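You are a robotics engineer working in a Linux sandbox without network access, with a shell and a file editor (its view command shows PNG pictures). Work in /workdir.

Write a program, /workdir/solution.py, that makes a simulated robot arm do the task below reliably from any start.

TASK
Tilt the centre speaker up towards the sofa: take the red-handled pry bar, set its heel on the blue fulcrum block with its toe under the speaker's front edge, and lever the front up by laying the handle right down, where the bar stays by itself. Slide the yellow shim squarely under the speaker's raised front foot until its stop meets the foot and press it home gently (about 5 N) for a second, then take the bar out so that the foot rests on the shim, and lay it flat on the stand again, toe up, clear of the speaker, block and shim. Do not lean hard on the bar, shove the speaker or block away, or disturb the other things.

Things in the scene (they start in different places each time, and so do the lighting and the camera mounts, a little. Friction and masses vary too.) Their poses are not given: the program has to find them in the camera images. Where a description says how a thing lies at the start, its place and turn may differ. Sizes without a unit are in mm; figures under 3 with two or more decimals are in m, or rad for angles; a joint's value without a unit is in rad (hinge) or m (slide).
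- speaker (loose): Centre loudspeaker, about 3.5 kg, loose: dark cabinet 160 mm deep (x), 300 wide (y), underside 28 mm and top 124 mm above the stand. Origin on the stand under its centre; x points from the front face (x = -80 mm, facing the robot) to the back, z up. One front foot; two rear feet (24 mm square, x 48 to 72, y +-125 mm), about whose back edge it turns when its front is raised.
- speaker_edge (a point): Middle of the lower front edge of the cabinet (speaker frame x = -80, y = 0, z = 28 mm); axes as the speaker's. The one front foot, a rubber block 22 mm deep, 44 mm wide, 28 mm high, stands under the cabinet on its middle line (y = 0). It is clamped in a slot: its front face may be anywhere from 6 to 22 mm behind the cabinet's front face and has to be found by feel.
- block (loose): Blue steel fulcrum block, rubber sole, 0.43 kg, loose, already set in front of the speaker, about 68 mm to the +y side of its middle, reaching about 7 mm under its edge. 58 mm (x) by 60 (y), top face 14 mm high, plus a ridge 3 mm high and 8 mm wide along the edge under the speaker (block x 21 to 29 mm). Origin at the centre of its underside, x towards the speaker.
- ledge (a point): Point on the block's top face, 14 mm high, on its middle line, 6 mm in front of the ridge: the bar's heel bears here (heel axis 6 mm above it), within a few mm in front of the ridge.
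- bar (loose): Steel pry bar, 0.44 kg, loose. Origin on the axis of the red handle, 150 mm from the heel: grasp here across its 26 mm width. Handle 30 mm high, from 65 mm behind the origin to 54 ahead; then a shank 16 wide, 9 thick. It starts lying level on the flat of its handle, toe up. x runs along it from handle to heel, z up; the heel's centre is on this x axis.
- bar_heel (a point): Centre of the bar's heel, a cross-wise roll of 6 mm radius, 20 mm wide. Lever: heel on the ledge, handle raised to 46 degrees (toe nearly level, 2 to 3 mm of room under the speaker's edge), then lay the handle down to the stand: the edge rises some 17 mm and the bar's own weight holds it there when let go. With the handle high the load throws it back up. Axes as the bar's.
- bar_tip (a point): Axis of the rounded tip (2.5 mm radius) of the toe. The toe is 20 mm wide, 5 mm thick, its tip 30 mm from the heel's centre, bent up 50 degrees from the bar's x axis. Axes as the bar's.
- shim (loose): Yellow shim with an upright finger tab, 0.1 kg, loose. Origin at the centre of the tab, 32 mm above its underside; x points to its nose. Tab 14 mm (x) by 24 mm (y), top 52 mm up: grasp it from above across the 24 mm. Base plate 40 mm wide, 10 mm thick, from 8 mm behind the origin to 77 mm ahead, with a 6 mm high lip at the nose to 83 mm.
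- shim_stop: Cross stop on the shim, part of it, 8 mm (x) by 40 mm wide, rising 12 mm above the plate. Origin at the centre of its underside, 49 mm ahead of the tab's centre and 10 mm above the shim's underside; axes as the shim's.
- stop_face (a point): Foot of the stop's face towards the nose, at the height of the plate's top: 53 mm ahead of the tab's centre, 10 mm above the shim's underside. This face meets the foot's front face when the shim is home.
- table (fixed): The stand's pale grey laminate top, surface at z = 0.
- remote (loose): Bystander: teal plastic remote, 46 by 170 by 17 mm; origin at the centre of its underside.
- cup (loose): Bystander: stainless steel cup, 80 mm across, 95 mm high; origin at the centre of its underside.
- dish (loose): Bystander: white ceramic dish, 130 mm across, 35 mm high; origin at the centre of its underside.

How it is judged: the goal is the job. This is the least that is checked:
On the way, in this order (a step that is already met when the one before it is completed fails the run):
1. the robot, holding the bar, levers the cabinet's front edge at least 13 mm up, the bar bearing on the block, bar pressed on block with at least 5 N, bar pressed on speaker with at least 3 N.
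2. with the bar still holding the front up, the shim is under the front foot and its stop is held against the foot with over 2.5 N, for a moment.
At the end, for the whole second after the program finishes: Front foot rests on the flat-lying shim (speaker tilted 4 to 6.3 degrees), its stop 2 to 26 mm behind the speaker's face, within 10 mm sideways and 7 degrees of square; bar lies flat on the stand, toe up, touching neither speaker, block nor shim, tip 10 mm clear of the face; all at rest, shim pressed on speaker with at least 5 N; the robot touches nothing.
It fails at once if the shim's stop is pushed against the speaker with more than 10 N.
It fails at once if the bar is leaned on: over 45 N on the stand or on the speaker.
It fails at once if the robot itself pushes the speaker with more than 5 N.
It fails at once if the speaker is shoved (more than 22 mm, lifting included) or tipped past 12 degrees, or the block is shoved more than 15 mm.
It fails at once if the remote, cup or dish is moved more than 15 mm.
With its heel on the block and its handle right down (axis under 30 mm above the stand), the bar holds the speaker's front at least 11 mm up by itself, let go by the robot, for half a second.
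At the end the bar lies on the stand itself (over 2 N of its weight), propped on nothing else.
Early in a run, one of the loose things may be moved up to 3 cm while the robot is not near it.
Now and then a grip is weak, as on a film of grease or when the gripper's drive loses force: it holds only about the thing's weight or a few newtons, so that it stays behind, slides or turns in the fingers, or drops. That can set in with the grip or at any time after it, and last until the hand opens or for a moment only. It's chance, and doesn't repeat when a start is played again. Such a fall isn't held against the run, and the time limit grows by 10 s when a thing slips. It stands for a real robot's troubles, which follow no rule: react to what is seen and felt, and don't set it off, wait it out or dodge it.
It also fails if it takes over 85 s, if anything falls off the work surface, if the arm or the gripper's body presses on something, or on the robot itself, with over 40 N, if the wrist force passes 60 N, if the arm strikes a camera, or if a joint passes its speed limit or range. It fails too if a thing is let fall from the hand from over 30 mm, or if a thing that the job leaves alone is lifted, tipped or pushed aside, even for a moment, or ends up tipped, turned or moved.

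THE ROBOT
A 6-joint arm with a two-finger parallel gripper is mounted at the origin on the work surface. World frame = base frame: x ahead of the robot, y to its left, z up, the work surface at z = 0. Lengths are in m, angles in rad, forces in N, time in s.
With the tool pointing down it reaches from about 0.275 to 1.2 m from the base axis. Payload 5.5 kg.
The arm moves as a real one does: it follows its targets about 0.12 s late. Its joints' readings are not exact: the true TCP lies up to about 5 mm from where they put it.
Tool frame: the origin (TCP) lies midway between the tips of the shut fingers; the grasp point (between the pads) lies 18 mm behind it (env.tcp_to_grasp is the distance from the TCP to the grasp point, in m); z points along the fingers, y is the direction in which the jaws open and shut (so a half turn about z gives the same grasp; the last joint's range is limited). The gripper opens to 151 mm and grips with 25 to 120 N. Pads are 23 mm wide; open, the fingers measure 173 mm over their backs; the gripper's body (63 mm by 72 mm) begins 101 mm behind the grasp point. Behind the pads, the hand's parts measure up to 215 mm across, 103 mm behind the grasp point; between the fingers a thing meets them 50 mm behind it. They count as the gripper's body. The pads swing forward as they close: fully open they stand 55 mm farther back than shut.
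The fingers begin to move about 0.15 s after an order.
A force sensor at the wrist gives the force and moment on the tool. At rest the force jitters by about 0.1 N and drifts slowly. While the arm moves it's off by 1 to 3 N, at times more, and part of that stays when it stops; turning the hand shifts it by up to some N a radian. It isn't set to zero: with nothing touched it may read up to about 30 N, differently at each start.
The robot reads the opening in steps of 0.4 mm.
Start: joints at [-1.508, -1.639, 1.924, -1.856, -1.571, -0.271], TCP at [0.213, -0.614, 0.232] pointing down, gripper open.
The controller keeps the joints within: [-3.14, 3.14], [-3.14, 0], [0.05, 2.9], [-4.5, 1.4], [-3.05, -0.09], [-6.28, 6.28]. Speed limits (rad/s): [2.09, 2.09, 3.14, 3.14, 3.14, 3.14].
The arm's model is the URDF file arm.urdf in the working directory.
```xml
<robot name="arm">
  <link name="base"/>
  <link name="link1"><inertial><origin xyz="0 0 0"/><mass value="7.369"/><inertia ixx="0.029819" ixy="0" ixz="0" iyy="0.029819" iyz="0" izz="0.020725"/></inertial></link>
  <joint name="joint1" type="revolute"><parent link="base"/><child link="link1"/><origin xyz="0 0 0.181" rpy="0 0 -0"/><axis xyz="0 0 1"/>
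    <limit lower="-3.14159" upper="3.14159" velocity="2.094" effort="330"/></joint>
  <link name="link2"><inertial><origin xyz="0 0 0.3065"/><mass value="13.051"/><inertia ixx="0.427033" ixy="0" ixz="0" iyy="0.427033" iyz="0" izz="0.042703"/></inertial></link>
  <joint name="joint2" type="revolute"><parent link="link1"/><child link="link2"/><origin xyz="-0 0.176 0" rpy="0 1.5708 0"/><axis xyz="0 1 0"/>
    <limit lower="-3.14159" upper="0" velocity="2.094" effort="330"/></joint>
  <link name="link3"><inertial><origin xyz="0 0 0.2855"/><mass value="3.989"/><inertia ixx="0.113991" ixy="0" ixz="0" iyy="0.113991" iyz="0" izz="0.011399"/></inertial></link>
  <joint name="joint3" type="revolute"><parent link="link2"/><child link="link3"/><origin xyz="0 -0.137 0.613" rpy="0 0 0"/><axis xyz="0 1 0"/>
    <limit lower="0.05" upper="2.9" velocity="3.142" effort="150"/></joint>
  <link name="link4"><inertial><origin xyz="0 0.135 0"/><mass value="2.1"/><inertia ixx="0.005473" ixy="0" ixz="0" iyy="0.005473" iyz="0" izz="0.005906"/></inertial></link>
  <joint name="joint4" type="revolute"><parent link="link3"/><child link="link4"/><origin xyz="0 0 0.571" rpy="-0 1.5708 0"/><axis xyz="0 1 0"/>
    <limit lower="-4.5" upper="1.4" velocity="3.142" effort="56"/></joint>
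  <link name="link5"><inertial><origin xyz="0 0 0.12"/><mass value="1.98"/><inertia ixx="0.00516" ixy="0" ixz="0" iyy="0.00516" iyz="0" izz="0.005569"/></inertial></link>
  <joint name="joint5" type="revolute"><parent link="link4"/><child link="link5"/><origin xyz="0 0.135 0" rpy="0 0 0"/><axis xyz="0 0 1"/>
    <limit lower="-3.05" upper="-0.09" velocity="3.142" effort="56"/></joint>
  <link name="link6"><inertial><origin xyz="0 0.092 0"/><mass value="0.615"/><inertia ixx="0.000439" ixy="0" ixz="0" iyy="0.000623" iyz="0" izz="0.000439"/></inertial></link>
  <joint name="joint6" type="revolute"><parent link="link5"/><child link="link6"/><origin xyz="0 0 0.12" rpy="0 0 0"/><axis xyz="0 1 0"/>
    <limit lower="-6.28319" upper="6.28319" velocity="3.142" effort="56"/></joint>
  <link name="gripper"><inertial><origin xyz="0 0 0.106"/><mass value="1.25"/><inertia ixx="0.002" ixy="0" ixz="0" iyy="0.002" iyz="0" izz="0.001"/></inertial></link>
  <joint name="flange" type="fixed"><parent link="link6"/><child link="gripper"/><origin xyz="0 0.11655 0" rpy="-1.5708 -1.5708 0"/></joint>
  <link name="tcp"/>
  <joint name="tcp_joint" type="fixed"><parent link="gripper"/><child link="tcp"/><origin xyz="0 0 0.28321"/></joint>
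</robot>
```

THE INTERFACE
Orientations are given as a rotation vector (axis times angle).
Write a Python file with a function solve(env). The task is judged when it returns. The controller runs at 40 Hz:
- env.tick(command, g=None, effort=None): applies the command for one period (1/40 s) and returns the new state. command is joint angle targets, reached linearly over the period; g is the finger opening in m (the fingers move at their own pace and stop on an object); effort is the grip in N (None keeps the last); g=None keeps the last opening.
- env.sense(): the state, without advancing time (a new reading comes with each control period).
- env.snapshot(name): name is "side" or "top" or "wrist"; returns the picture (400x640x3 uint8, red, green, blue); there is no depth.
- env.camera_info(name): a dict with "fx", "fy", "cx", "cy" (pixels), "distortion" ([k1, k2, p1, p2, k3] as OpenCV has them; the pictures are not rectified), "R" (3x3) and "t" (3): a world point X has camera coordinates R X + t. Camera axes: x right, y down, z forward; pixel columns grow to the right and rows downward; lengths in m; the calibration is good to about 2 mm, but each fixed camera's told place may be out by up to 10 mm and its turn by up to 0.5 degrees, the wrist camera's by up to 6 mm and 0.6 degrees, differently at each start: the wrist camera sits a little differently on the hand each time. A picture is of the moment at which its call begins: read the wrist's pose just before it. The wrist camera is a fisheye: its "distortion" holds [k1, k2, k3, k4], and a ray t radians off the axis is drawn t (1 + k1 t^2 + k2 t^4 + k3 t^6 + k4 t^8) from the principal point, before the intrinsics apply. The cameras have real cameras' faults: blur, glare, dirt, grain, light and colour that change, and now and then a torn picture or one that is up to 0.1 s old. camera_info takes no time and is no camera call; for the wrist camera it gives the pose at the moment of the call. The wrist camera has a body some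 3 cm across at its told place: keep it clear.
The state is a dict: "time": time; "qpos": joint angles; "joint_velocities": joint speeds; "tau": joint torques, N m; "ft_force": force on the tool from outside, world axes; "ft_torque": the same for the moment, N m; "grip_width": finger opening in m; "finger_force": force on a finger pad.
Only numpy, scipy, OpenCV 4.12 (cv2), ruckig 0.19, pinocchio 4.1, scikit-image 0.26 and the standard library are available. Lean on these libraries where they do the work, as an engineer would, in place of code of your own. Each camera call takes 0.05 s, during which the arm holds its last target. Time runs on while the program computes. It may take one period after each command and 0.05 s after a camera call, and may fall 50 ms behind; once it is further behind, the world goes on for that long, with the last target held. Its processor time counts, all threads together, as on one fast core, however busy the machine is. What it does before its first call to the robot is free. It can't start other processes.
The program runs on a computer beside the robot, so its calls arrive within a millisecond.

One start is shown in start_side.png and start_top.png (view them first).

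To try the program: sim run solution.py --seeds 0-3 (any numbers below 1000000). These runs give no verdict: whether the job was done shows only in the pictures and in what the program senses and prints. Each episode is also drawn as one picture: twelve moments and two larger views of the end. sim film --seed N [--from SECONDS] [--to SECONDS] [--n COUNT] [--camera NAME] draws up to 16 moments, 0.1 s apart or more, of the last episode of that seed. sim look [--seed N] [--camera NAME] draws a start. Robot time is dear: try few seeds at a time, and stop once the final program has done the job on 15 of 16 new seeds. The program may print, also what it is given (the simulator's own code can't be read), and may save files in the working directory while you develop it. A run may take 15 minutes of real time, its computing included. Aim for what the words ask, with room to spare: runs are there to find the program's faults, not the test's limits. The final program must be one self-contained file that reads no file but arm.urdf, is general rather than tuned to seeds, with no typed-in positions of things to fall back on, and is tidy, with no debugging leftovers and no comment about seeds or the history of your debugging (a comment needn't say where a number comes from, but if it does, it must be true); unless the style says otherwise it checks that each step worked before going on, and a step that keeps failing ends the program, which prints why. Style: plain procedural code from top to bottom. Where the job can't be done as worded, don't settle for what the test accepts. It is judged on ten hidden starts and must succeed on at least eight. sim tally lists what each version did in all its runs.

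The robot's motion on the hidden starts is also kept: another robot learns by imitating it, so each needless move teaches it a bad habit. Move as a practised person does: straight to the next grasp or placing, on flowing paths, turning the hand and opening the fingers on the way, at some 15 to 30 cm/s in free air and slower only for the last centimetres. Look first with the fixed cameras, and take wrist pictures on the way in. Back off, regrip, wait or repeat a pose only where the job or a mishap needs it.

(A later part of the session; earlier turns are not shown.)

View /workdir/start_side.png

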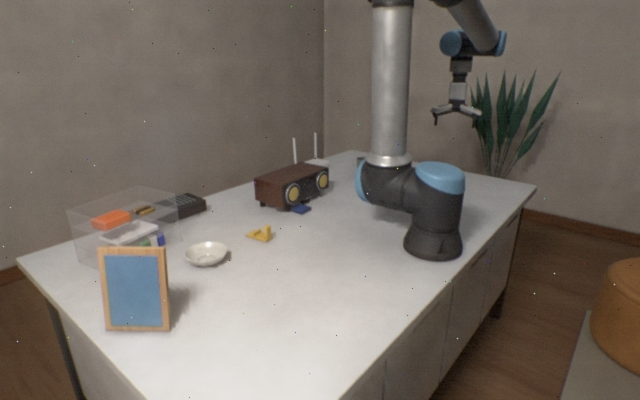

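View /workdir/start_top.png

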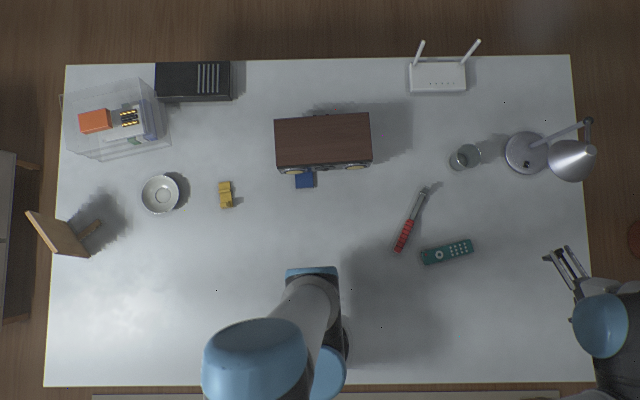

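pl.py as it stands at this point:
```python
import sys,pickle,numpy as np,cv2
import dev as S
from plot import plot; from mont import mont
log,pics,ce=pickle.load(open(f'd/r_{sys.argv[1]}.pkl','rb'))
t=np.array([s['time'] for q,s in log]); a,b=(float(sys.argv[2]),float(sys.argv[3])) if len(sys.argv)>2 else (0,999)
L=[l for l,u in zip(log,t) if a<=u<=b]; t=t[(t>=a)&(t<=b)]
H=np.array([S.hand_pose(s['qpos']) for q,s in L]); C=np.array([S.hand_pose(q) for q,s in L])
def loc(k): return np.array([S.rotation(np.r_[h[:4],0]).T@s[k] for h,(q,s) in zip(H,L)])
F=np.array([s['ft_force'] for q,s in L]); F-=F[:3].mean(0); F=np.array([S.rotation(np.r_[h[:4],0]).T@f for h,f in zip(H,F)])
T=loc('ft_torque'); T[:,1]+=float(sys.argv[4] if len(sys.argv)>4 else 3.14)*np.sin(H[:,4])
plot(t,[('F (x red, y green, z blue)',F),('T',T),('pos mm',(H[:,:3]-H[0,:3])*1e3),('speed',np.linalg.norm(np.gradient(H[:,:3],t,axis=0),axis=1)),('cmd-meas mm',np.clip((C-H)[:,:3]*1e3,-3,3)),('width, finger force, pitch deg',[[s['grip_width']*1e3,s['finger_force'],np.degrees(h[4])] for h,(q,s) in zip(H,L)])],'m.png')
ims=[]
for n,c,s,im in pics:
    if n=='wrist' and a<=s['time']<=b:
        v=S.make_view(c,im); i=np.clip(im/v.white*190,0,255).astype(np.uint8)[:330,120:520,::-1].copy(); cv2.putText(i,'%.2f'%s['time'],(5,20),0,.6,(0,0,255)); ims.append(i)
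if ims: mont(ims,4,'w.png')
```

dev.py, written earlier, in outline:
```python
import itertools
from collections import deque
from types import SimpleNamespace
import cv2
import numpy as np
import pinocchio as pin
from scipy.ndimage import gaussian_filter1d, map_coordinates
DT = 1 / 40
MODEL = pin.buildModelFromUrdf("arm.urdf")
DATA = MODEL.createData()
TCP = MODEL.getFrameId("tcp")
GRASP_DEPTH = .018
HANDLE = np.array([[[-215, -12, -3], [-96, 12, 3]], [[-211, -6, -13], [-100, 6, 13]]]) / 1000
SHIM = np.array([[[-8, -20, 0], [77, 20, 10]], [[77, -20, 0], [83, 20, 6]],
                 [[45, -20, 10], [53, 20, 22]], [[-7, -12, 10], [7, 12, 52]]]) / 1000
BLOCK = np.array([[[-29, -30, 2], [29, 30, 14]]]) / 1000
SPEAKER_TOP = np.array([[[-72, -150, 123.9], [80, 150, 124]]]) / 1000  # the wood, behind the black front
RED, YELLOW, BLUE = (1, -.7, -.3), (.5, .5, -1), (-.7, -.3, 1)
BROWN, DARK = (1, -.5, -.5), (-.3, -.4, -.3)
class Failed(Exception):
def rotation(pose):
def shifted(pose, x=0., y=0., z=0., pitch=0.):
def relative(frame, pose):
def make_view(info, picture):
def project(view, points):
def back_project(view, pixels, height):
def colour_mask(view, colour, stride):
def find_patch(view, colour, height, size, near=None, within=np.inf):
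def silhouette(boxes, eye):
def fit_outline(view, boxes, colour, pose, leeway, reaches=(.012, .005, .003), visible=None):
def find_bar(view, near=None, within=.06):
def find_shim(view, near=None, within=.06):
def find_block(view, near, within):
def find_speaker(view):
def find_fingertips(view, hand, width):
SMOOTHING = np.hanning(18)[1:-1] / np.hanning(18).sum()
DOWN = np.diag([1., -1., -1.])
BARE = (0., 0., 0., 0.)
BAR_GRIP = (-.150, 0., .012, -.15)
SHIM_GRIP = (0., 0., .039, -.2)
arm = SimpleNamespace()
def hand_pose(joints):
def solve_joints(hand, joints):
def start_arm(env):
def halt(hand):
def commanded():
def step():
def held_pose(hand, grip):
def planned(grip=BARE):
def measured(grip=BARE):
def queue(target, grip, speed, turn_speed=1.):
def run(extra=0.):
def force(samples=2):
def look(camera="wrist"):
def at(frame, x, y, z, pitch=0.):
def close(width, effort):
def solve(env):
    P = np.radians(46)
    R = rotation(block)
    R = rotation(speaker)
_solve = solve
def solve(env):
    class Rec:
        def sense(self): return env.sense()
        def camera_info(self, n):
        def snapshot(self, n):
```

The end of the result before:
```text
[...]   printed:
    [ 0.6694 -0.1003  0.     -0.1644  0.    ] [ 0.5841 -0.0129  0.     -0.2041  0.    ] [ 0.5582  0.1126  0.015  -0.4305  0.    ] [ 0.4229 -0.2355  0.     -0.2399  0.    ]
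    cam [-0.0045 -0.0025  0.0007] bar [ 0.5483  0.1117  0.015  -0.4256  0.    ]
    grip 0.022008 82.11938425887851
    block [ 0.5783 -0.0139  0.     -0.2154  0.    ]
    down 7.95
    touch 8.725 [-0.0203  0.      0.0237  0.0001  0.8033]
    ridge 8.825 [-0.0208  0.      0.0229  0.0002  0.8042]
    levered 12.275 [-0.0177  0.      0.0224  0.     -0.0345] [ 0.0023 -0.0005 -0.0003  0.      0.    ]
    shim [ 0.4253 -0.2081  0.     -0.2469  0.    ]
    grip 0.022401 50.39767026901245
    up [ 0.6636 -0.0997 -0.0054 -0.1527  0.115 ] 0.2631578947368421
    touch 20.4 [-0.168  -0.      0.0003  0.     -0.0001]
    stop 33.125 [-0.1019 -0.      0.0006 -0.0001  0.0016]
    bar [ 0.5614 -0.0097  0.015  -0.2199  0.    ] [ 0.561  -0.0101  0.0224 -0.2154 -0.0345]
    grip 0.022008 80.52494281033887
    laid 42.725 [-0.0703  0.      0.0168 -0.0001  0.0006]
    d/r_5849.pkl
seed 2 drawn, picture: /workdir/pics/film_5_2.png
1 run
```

```bash
cd /workdir; python3 pl.py 5849 4 16; cp m.png m1.png; python3 pl.py 5849 16 46; cp m.png m2.png; python3 pl.py 5849
```

View /workdir/m1.png

View /workdir/w.png

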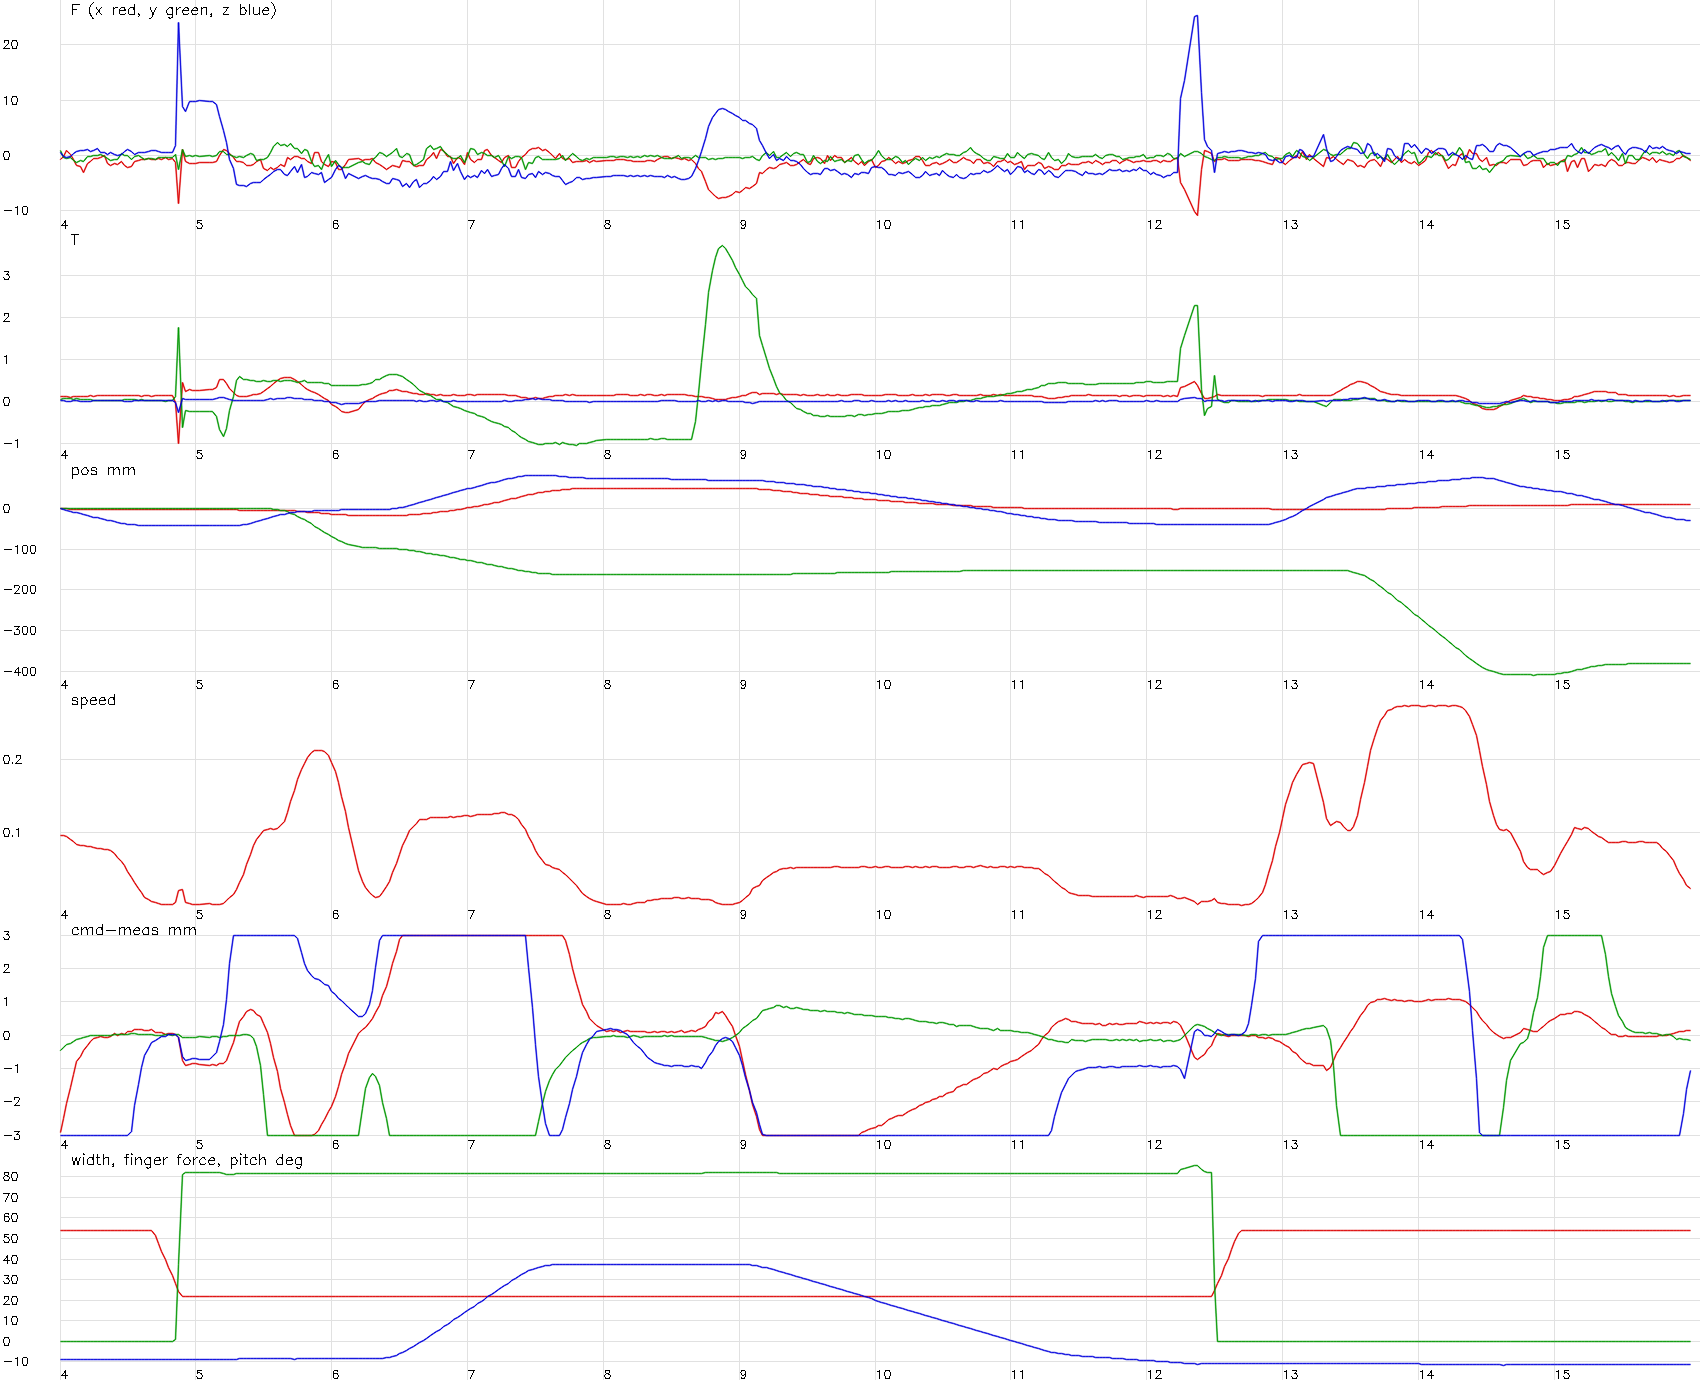

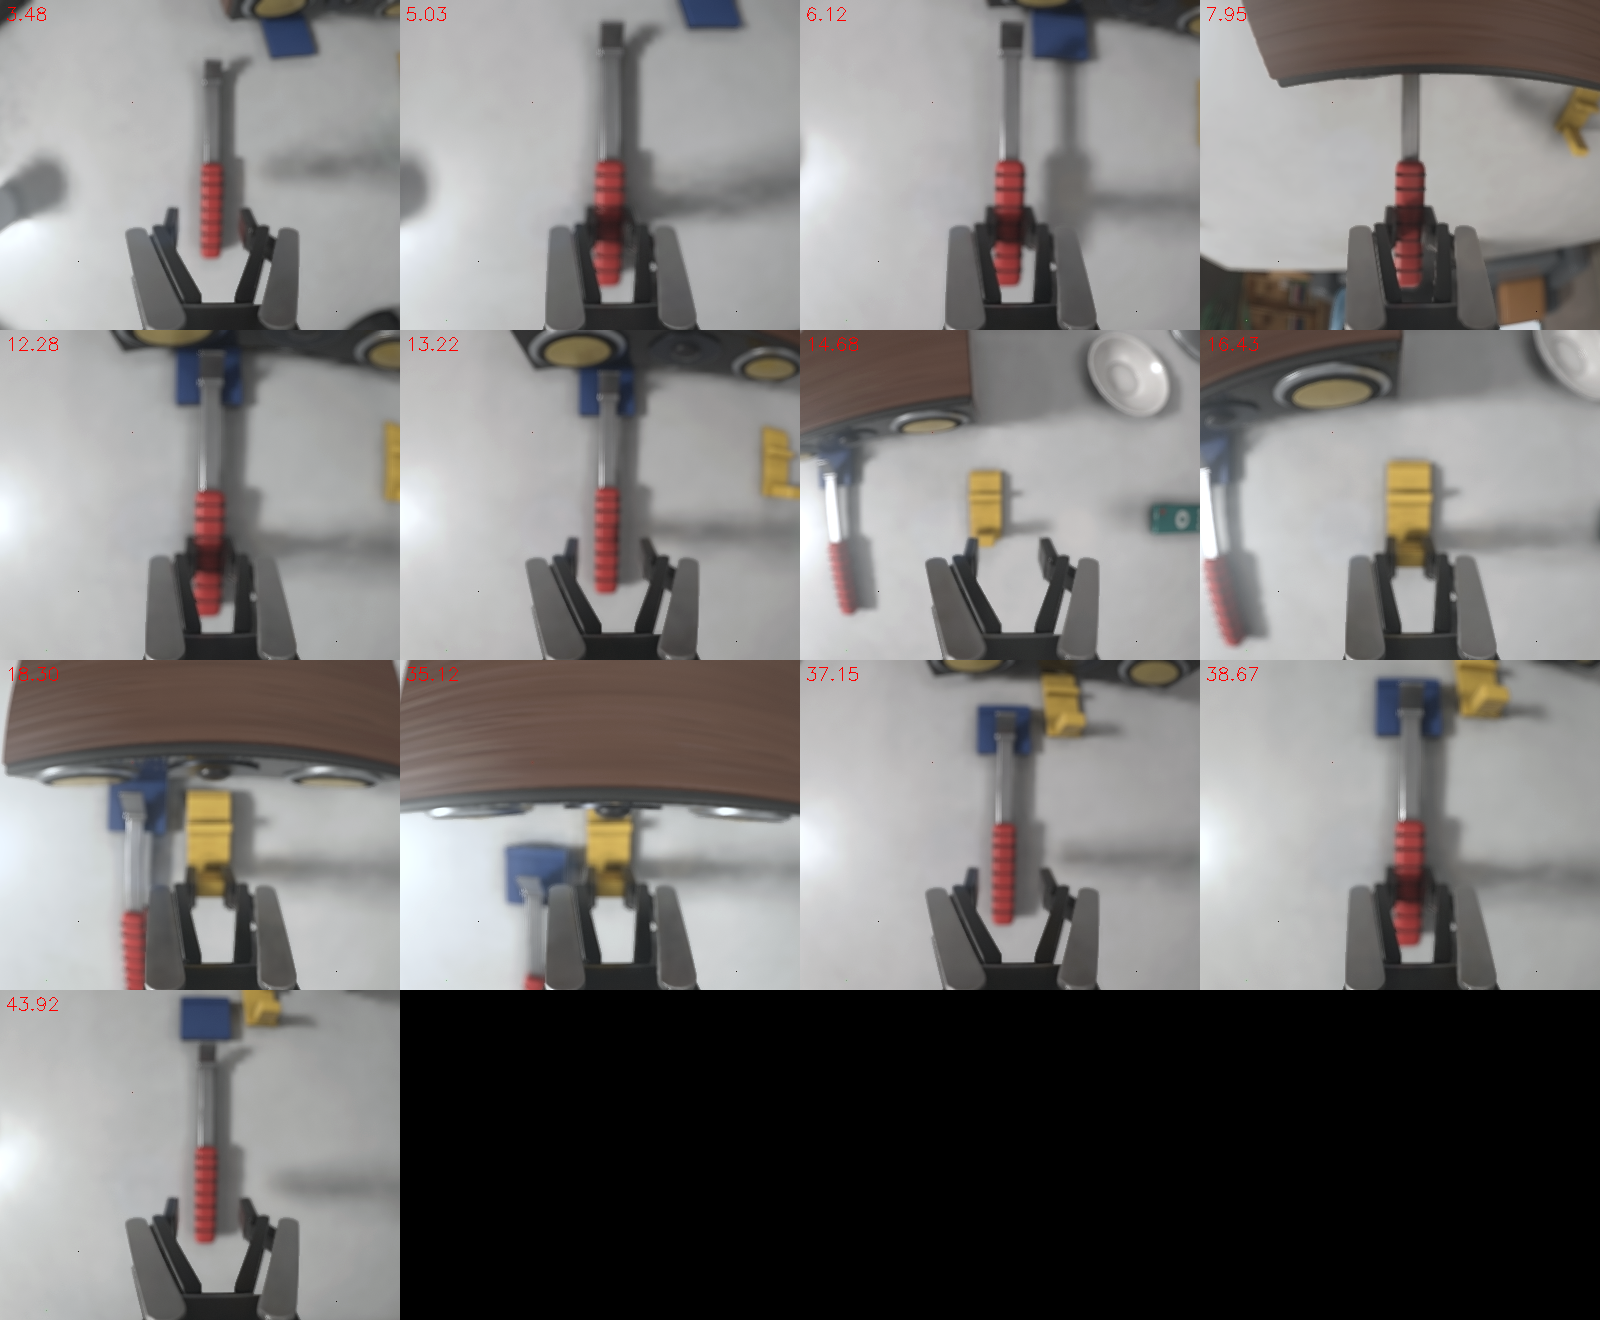

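View /workdir/m2.png

```bash
cd /workdir; cat > tab.py <<'E'
import sys,pickle,numpy as np
import dev as S
np.set_printoptions(precision=2,suppress=True,linewidth=200,floatmode='fixed')
log,pics,ce=pickle.load(open(f'd/r_{sys.argv[1]}.pkl','rb')); a,b=float(sys.argv[2]),float(sys.argv[3]); k=int(sys.argv[4]) if len(sys.argv)>4 else 1
G=getattr(S,sys.argv[5]) if len(sys.argv)>5 else S.BAR_GRIP
L=[l for l in log if a<=l[1]['time']<=b]; h0=S.held_pose(S.hand_pose(L[0][1]['qpos']),G); R=S.rotation(np.r_[h0[:4],0]); s0=L[0][1]
for q,s in L[::k]:
    h=S.held_pose(S.hand_pose(s['qpos']),G); c=S.held_pose(S.hand_pose(q),G)
    print('%.3f'%s['time'],'cmd',(R.T@(c-h0)[:3]*1e3)[::2],'meas',(R.T@(h-h0)[:3]*1e3)[::2],'%.1f'%np.degrees(h[4]),'F',R.T@(s['ft_force']-s0['ft_force']),'T',R.T@(s['ft_torque']-s0['ft_torque']),'%.1f %.0f'%(s['grip_width']*1e3,s['finger_force']))
E
python3 tab.py 5849 8.5 9.4; python3 tab.py 5849 20.2 21.6 2 SHIM_GRIP;  python3 tab.py 5849 4.7 5.4
```

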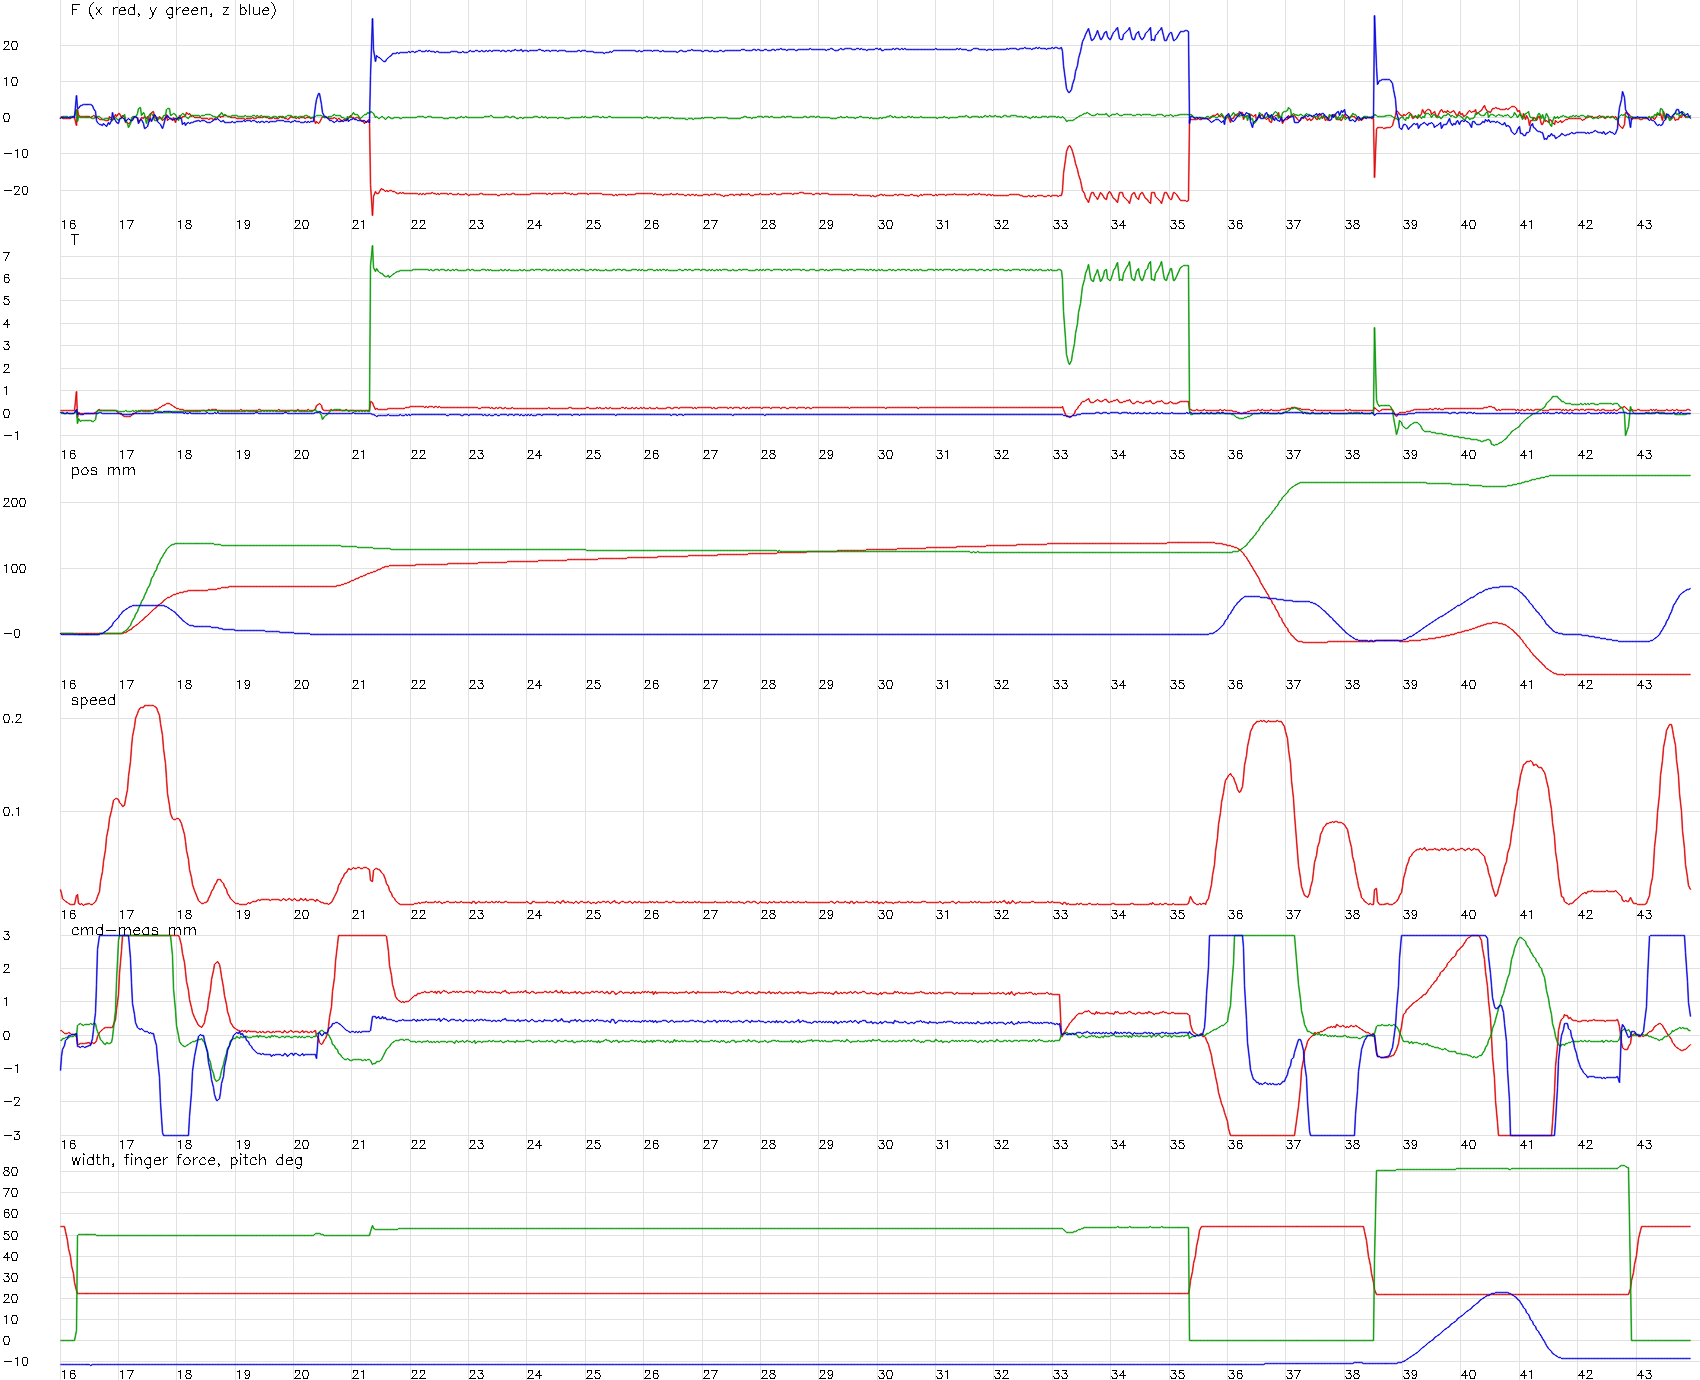

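```text
8.500 cmd [ 0.12 -0.92] meas [0.00 0.00] 46.0 F [0.00 0.00 0.00] T [0.00 0.00 0.00] 22.0 81
8.525 cmd [ 0.12 -1.17] meas [ 0.00 -0.26] 46.0 F [0.03 0.21 0.11] T [-0.00  0.01 -0.00] 22.0 81
8.550 cmd [ 0.12 -1.41] meas [-0.02 -0.52] 46.0 F [-0.15  0.49 -0.12] T [ 0.00  0.01 -0.01] 22.0 81
8.575 cmd [ 0.12 -1.66] meas [-0.05 -0.78] 46.0 F [-0.28  0.04 -0.40] T [-0.00  0.01 -0.02] 22.0 81
8.600 cmd [ 0.12 -1.91] meas [ 0.02 -0.97] 46.0 F [-0.14  0.27 -0.34] T [-0.00  0.00 -0.01] 22.0 81
8.625 cmd [ 0.12 -2.15] meas [-0.03 -1.24] 46.0 F [-0.35  0.09 -0.12] T [-0.01  0.00 -0.01] 22.0 81
8.650 cmd [ 0.12 -2.40] meas [-0.04 -1.49] 46.0 F [-0.22  0.08  0.14] T [-0.00  0.00 -0.02] 22.0 81
8.675 cmd [ 0.12 -2.65] meas [-0.02 -1.73] 46.0 F [-0.90  0.50  1.57] T [-0.03  0.43 -0.02] 22.0 81
8.700 cmd [ 0.12 -2.89] meas [-0.08 -1.97] 46.0 F [-1.83  0.15  3.15] T [-0.04  1.10  0.00] 22.0 82
8.725 cmd [ 0.12 -3.14] meas [-0.15 -2.17] 46.0 F [-2.50  0.20  4.67] T [-0.03  1.84 -0.01] 22.0 82
8.750 cmd [ 0.12 -3.15] meas [-0.23 -2.37] 46.0 F [-4.15  0.23  7.12] T [-0.07  2.75 -0.01] 22.0 82
8.775 cmd [ 0.12 -3.14] meas [-0.39 -2.58] 46.1 F [-5.63 -0.14  9.26] T [-0.07  3.52 -0.00] 22.0 82
8.800 cmd [ 0.14 -3.12] meas [-0.52 -2.73] 46.1 F [-6.33 -0.06 10.86] T [-0.10  4.04 -0.01] 22.0 82
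8.825 cmd [ 0.18 -3.08] meas [-0.67 -2.89] 46.1 F [-6.85 -0.18 11.55] T [-0.10  4.35 -0.00] 22.0 82
8.850 cmd [ 0.16 -2.97] meas [-0.67 -2.91] 46.1 F [-7.27  0.05 12.29] T [-0.11  4.56 -0.01] 22.0 82
8.875 cmd [ 0.14 -2.90] meas [-0.77 -2.97] 46.1 F [-7.16  0.05 12.38] T [-0.11  4.64 -0.00] 22.0 82
8.900 cmd [ 0.13 -2.83] meas [-0.73 -2.97] 46.1 F [-7.04  0.22 12.25] T [-0.11  4.55  0.00] 22.0 82
8.925 cmd [ 0.11 -2.76] meas [-0.70 -2.92] 46.1 F [-6.88  0.17 11.96] T [-0.10  4.43 -0.02] 22.0 82
8.950 cmd [ 0.09 -2.70] meas [-0.68 -2.90] 46.1 F [-6.61  0.21 11.49] T [-0.07  4.27 -0.01] 22.0 82
8.975 cmd [ 0.08 -2.63] meas [-0.64 -2.86] 46.0 F [-6.05  0.18 11.21] T [-0.06  4.11 -0.02] 22.0 82
9.000 cmd [ 0.07 -2.58] meas [-0.63 -2.82] 46.0 F [-6.15  0.25 10.88] T [-0.05  3.95 -0.01] 22.0 82
9.025 cmd [ 0.06 -2.52] meas [-0.55 -2.78] 45.9 F [-5.83 -0.08 10.33] T [-0.03  3.80 -0.03] 22.0 82
9.050 cmd [ 0.05 -2.47] meas [-0.55 -2.73] 45.8 F [-5.35  0.10 10.24] T [-0.01  3.67 -0.04] 22.0 82
9.075 cmd [ 0.05 -2.42] meas [-0.49 -2.67] 45.7 F [-5.43  0.24  9.71] T [ 0.02  3.57 -0.03] 22.0 82
9.100 cmd [ 0.05 -2.37] meas [-0.49 -2.66] 45.5 F [-5.19  0.34  9.57] T [ 0.05  3.48 -0.06] 22.0 82
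9.125 cmd [ 0.05 -2.32] meas [-0.58 -2.68] 45.3 F [-4.60 -0.14  8.79] T [ 0.05  3.40 -0.05] 22.0 82
9.150 cmd [ 0.05 -2.28] meas [-0.50 -2.62] 45.0 F [-2.67 -0.36  6.65] T [ 0.02  2.52 -0.03] 22.0 82
9.175 cmd [ 0.06 -2.24] meas [-0.32 -2.57] 44.7 F [-2.85  0.52  5.83] T [ 0.02  2.29 -0.03] 22.0 82
9.200 cmd [ 0.07 -2.22] meas [-0.31 -2.58] 44.3 F [-2.10  1.07  4.36] T [ 0.04  2.02 -0.03] 22.0 82
9.225 cmd [ 0.09 -2.20] meas [-0.21 -2.52] 43.9 F [-1.67  0.54  3.38] T [ 0.03  1.78 -0.02] 22.0 82
9.250 cmd [ 0.11 -2.20] meas [-0.16 -2.48] 43.5 F [-1.90  1.23  4.18] T [ 0.03  1.58 -0.02] 22.0 82
9.275 cmd [ 0.13 -2.19] meas [-0.10 -2.45] 43.0 F [-1.62  0.12  3.07] T [ 0.01  1.41 -0.02] 22.0 82
9.300 cmd [ 0.15 -2.18] meas [-0.07 -2.42] 42.5 F [-1.18  0.23  3.44] T [ 0.02  1.29 -0.02] 22.0 82
9.325 cmd [ 0.17 -2.18] meas [-0.11 -2.44] 42.1 F [-1.04  0.81  3.09] T [ 0.01  1.21 -0.02] 22.0 82
9.350 cmd [ 0.20 -2.18] meas [-0.06 -2.41] 41.6 F [-0.82  1.00  3.82] T [ 0.01  1.14 -0.02] 22.0 82
9.375 cmd [ 0.23 -2.17] meas [-0.05 -2.39] 41.1 F [-1.27  0.30  3.12] T [ 0.01  1.09 -0.01] 22.0 82
9.400 cmd [ 0.25 -2.17] meas [-0.08 -2.39] 40.6 F [-1.36  0.86  3.04] T [ 0.00  1.06 -0.02] 22.0 82
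20.200 cmd [ 0.12 -0.58] meas [0.00 0.00] 0.0 F [0.00 0.00 0.00] T [0.00 0.00 0.00] 22.4 50
20.250 cmd [ 0.12 -0.88] meas [ 0.02 -0.28] 0.0 F [ 0.23 -0.19 -0.08] T [ 0.02 -0.01 -0.00] 22.4 50
20.300 cmd [ 0.12 -1.18] meas [-0.00 -0.59] 0.0 F [ 0.04 -0.42  0.05] T [ 0.01  0.00 -0.00] 22.4 50
20.350 cmd [ 0.12 -1.47] meas [ 0.01 -0.89] 0.0 F [ 0.17 -0.58  0.01] T [ 0.01  0.01 -0.00] 22.4 50
20.400 cmd [ 0.12 -1.77] meas [ 0.15 -1.06] -0.0 F [-0.90  0.11  6.09] T [0.23 0.00 0.04] 22.4 51
20.450 cmd [ 0.15 -1.05] meas [ 0.39 -1.13] -0.0 F [-1.13  0.09  7.84] T [ 0.30 -0.07  0.05] 22.4 51
20.500 cmd [ 0.15 -1.02] meas [ 0.45 -1.02] -0.0 F [ 0.58 -0.17  2.40] T [ 0.04 -0.36 -0.00] 22.4 50
20.550 cmd [ 0.22 -0.95] meas [ 0.34 -1.00] -0.0 F [ 0.38 -0.48  1.36] T [ 0.02 -0.20 -0.01] 22.4 50
20.600 cmd [ 0.50 -0.83] meas [ 0.27 -0.98] -0.0 F [ 0.28 -0.27  0.76] T [ 0.01 -0.10 -0.01] 22.4 50
20.650 cmd [ 1.15 -0.69] meas [ 0.28 -0.95] -0.0 F [-0.09 -0.15  0.21] T [0.02 0.03 0.00] 22.4 50
20.700 cmd [ 2.26 -0.57] meas [ 0.50 -0.92] 0.0 F [ 0.06  0.17 -0.14] T [ 0.02  0.05 -0.01] 22.4 50
20.750 cmd [ 3.80 -0.49] meas [ 1.05 -0.86] 0.0 F [-0.25  0.13  0.31] T [0.01 0.06 0.00] 22.4 50
20.800 cmd [ 5.64 -0.46] meas [ 2.08 -0.79] 0.0 F [-0.32 -0.06  0.06] T [ 0.01  0.06 -0.00] 22.4 50
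20.850 cmd [ 7.62 -0.46] meas [ 3.47 -0.68] 0.0 F [-0.25 -0.57  0.05] T [ 0.01  0.03 -0.01] 22.4 50
20.900 cmd [ 9.62 -0.46] meas [ 5.17 -0.59] 0.0 F [-0.63 -1.14  0.31] T [ 0.02  0.03 -0.01] 22.4 50
20.950 cmd [11.62 -0.46] meas [ 7.00 -0.58] 0.0 F [ 0.27 -0.68  0.19] T [0.02 0.00 0.00] 22.4 50
21.000 cmd [13.62 -0.46] meas [ 8.94 -0.58] 0.0 F [ 0.23 -0.12  0.47] T [0.01 0.01 0.00] 22.4 50
21.050 cmd [15.62 -0.46] meas [10.95 -0.54] 0.0 F [-0.15  0.36  0.73] T [ 0.01 -0.01 -0.00] 22.4 50
21.100 cmd [17.62 -0.46] meas [12.93 -0.54] 0.0 F [0.15 0.22 0.20] T [0.01 0.01 0.00] 22.4 50
21.150 cmd [19.62 -0.46] meas [14.95 -0.53] 0.0 F [-0.61 -0.79  0.21] T [ 0.01  0.01 -0.01] 22.4 50
21.200 cmd [21.62 -0.46] meas [16.93 -0.56] 0.0 F [-0.89 -0.13  0.27] T [ 0.01  0.01 -0.01] 22.4 50
21.250 cmd [23.62 -0.46] meas [18.92 -0.55] 0.0 F [-0.83  0.29 -0.14] T [0.01 0.01 0.00] 22.4 50
21.300 cmd [25.62 -0.46] meas [20.91 -0.55] 0.0 F [-0.26  0.67 -0.27] T [ 0.01 -0.00  0.00] 22.4 50
21.350 cmd [27.62 -0.46] meas [22.10 -1.02] 0.1 F [-26.69   0.87  28.34] T [ 0.37  7.39 -0.07] 22.4 55
21.400 cmd [29.54 -0.46] meas [23.94 -1.01] 0.1 F [-20.33  -0.57  16.49] T [ 0.05  6.19 -0.11] 22.4 53
21.450 cmd [31.26 -0.46] meas [25.89 -1.02] 0.1 F [-20.85  -0.69  17.69] T [ 0.06  6.22 -0.12] 22.4 53
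21.500 cmd [32.60 -0.46] meas [27.81 -0.97] 0.1 F [-19.50  -0.32  17.06] T [ 0.04  6.14 -0.12] 22.4 53
21.550 cmd [33.48 -0.46] meas [29.51 -0.96] 0.1 F [-19.55  -0.46  16.63] T [ 0.05  6.05 -0.10] 22.4 53
21.600 cmd [33.94 -0.46] meas [30.88 -0.93] 0.1 F [-20.04  -0.74  17.04] T [ 0.05  6.01 -0.10] 22.4 53
4.700 cmd [ 0.07 -0.14] meas [0.00 0.00] 0.0 F [0.00 0.00 0.00] T [0.00 0.00 0.00] 51.5 0
4.725 cmd [ 0.07 -0.14] meas [ 0.01 -0.06] 0.0 F [ 0.20  0.19 -0.17] T [ 0.01 -0.01 -0.00] 47.6 0
4.750 cmd [ 0.07 -0.14] meas [ 0.01 -0.13] 0.0 F [ 0.02  0.25 -0.24] T [-0.00  0.00 -0.01] 43.6 0
4.775 cmd [ 0.07 -0.14] meas [ 0.06 -0.09] 0.0 F [ 0.31  0.32 -0.34] T [ 0.00 -0.02 -0.01] 39.7 0
4.800 cmd [ 0.07 -0.14] meas [ 0.03 -0.17] 0.0 F [ 0.06  0.29 -0.23] T [-0.00 -0.00 -0.00] 35.8 0
4.825 cmd [ 0.07 -0.14] meas [ 0.02 -0.16] 0.0 F [ 0.07  0.34 -0.32] T [ 0.01  0.00 -0.00] 31.8 0
4.850 cmd [ 0.07 -0.14] meas [ 0.07 -0.14] 0.0 F [-0.52  0.82  0.94] T [-0.17  0.09 -0.05] 27.9 1
4.875 cmd [ 0.07 -0.14] meas [ 0.15 -0.04] -0.0 F [-7.95 -1.83 23.24] T [-1.14  1.74 -0.29] 24.4 38
4.900 cmd [ 0.07 -0.14] meas [0.74 0.69] -0.1 F [1.84 1.71 8.09] T [ 0.31 -0.65  0.04] 22.0 81
4.925 cmd [ 0.07 -0.14] meas [0.90 0.87] -0.1 F [-0.46  0.41  7.04] T [ 0.10 -0.23  0.02] 22.0 82
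4.950 cmd [ 0.07 -0.14] meas [0.86 0.83] -0.1 F [-0.72  0.62  8.88] T [ 0.15 -0.27  0.02] 22.0 82
4.975 cmd [ 0.07 -0.14] meas [0.84 0.79] -0.1 F [-0.77  0.44  8.99] T [ 0.13 -0.26  0.02] 22.0 82
5.000 cmd [ 0.07 -0.14] meas [0.84 0.80] -0.1 F [-0.71  0.61  8.96] T [ 0.13 -0.25  0.02] 22.0 82
5.025 cmd [ 0.07 -0.14] meas [0.88 0.85] -0.1 F [-0.56  0.46  9.01] T [ 0.13 -0.26  0.03] 22.0 82
5.100 cmd [ 0.07 -0.12] meas [0.89 0.86] -0.1 F [-0.61  0.57  8.97] T [ 0.14 -0.26  0.03] 22.0 82
5.125 cmd [ 0.07 -0.07] meas [0.87 0.80] -0.1 F [-0.57  0.54  8.89] T [ 0.14 -0.27  0.03] 22.0 82
5.150 cmd [0.07 0.08] meas [0.90 0.84] -0.1 F [-0.37  0.64  8.32] T [ 0.19 -0.37  0.04] 22.0 82
5.175 cmd [0.07 0.39] meas [0.83 0.81] -0.1 F [0.78 1.30 6.24] T [ 0.39 -0.68  0.07] 22.0 82
5.200 cmd [0.07 0.92] meas [0.86 0.81] -0.1 F [1.73 1.32 3.60] T [ 0.39 -0.87  0.06] 22.0 82
5.225 cmd [0.07 1.72] meas [0.75 0.84] -0.1 F [1.54 0.82 1.56] T [ 0.29 -0.66  0.05] 22.0 81
5.250 cmd [0.07 2.84] meas [0.56 0.82] -0.0 F [ 0.98  0.84 -1.49] T [ 0.16 -0.25  0.03] 22.0 81
5.275 cmd [0.07 4.29] meas [0.27 0.86] -0.0 F [ 0.40  0.44 -3.25] T [0.06 0.08 0.01] 22.0 81
5.300 cmd [0.07 6.09] meas [-0.02  1.08] 0.0 F [-0.44  0.33 -6.04] T [ 0.01  0.46 -0.00] 22.0 81
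5.325 cmd [0.07 8.21] meas [-0.30  1.55] 0.0 F [-0.31  0.43 -6.25] T [-0.02  0.56 -0.01] 22.0 81
5.350 cmd [ 0.07 10.60] meas [-0.45  2.43] 0.1 F [-0.54  0.21 -6.23] T [-0.02  0.48 -0.01] 22.0 81
5.375 cmd [ 0.07 13.21] meas [-0.59  3.59] 0.1 F [-1.07  0.66 -6.39] T [-0.02  0.50 -0.01] 22.0 81
5.400 cmd [ 0.08 15.96] meas [-0.65  5.14] 0.1 F [-1.04  1.07 -5.80] T [-0.00  0.46 -0.01] 22.0 81
```

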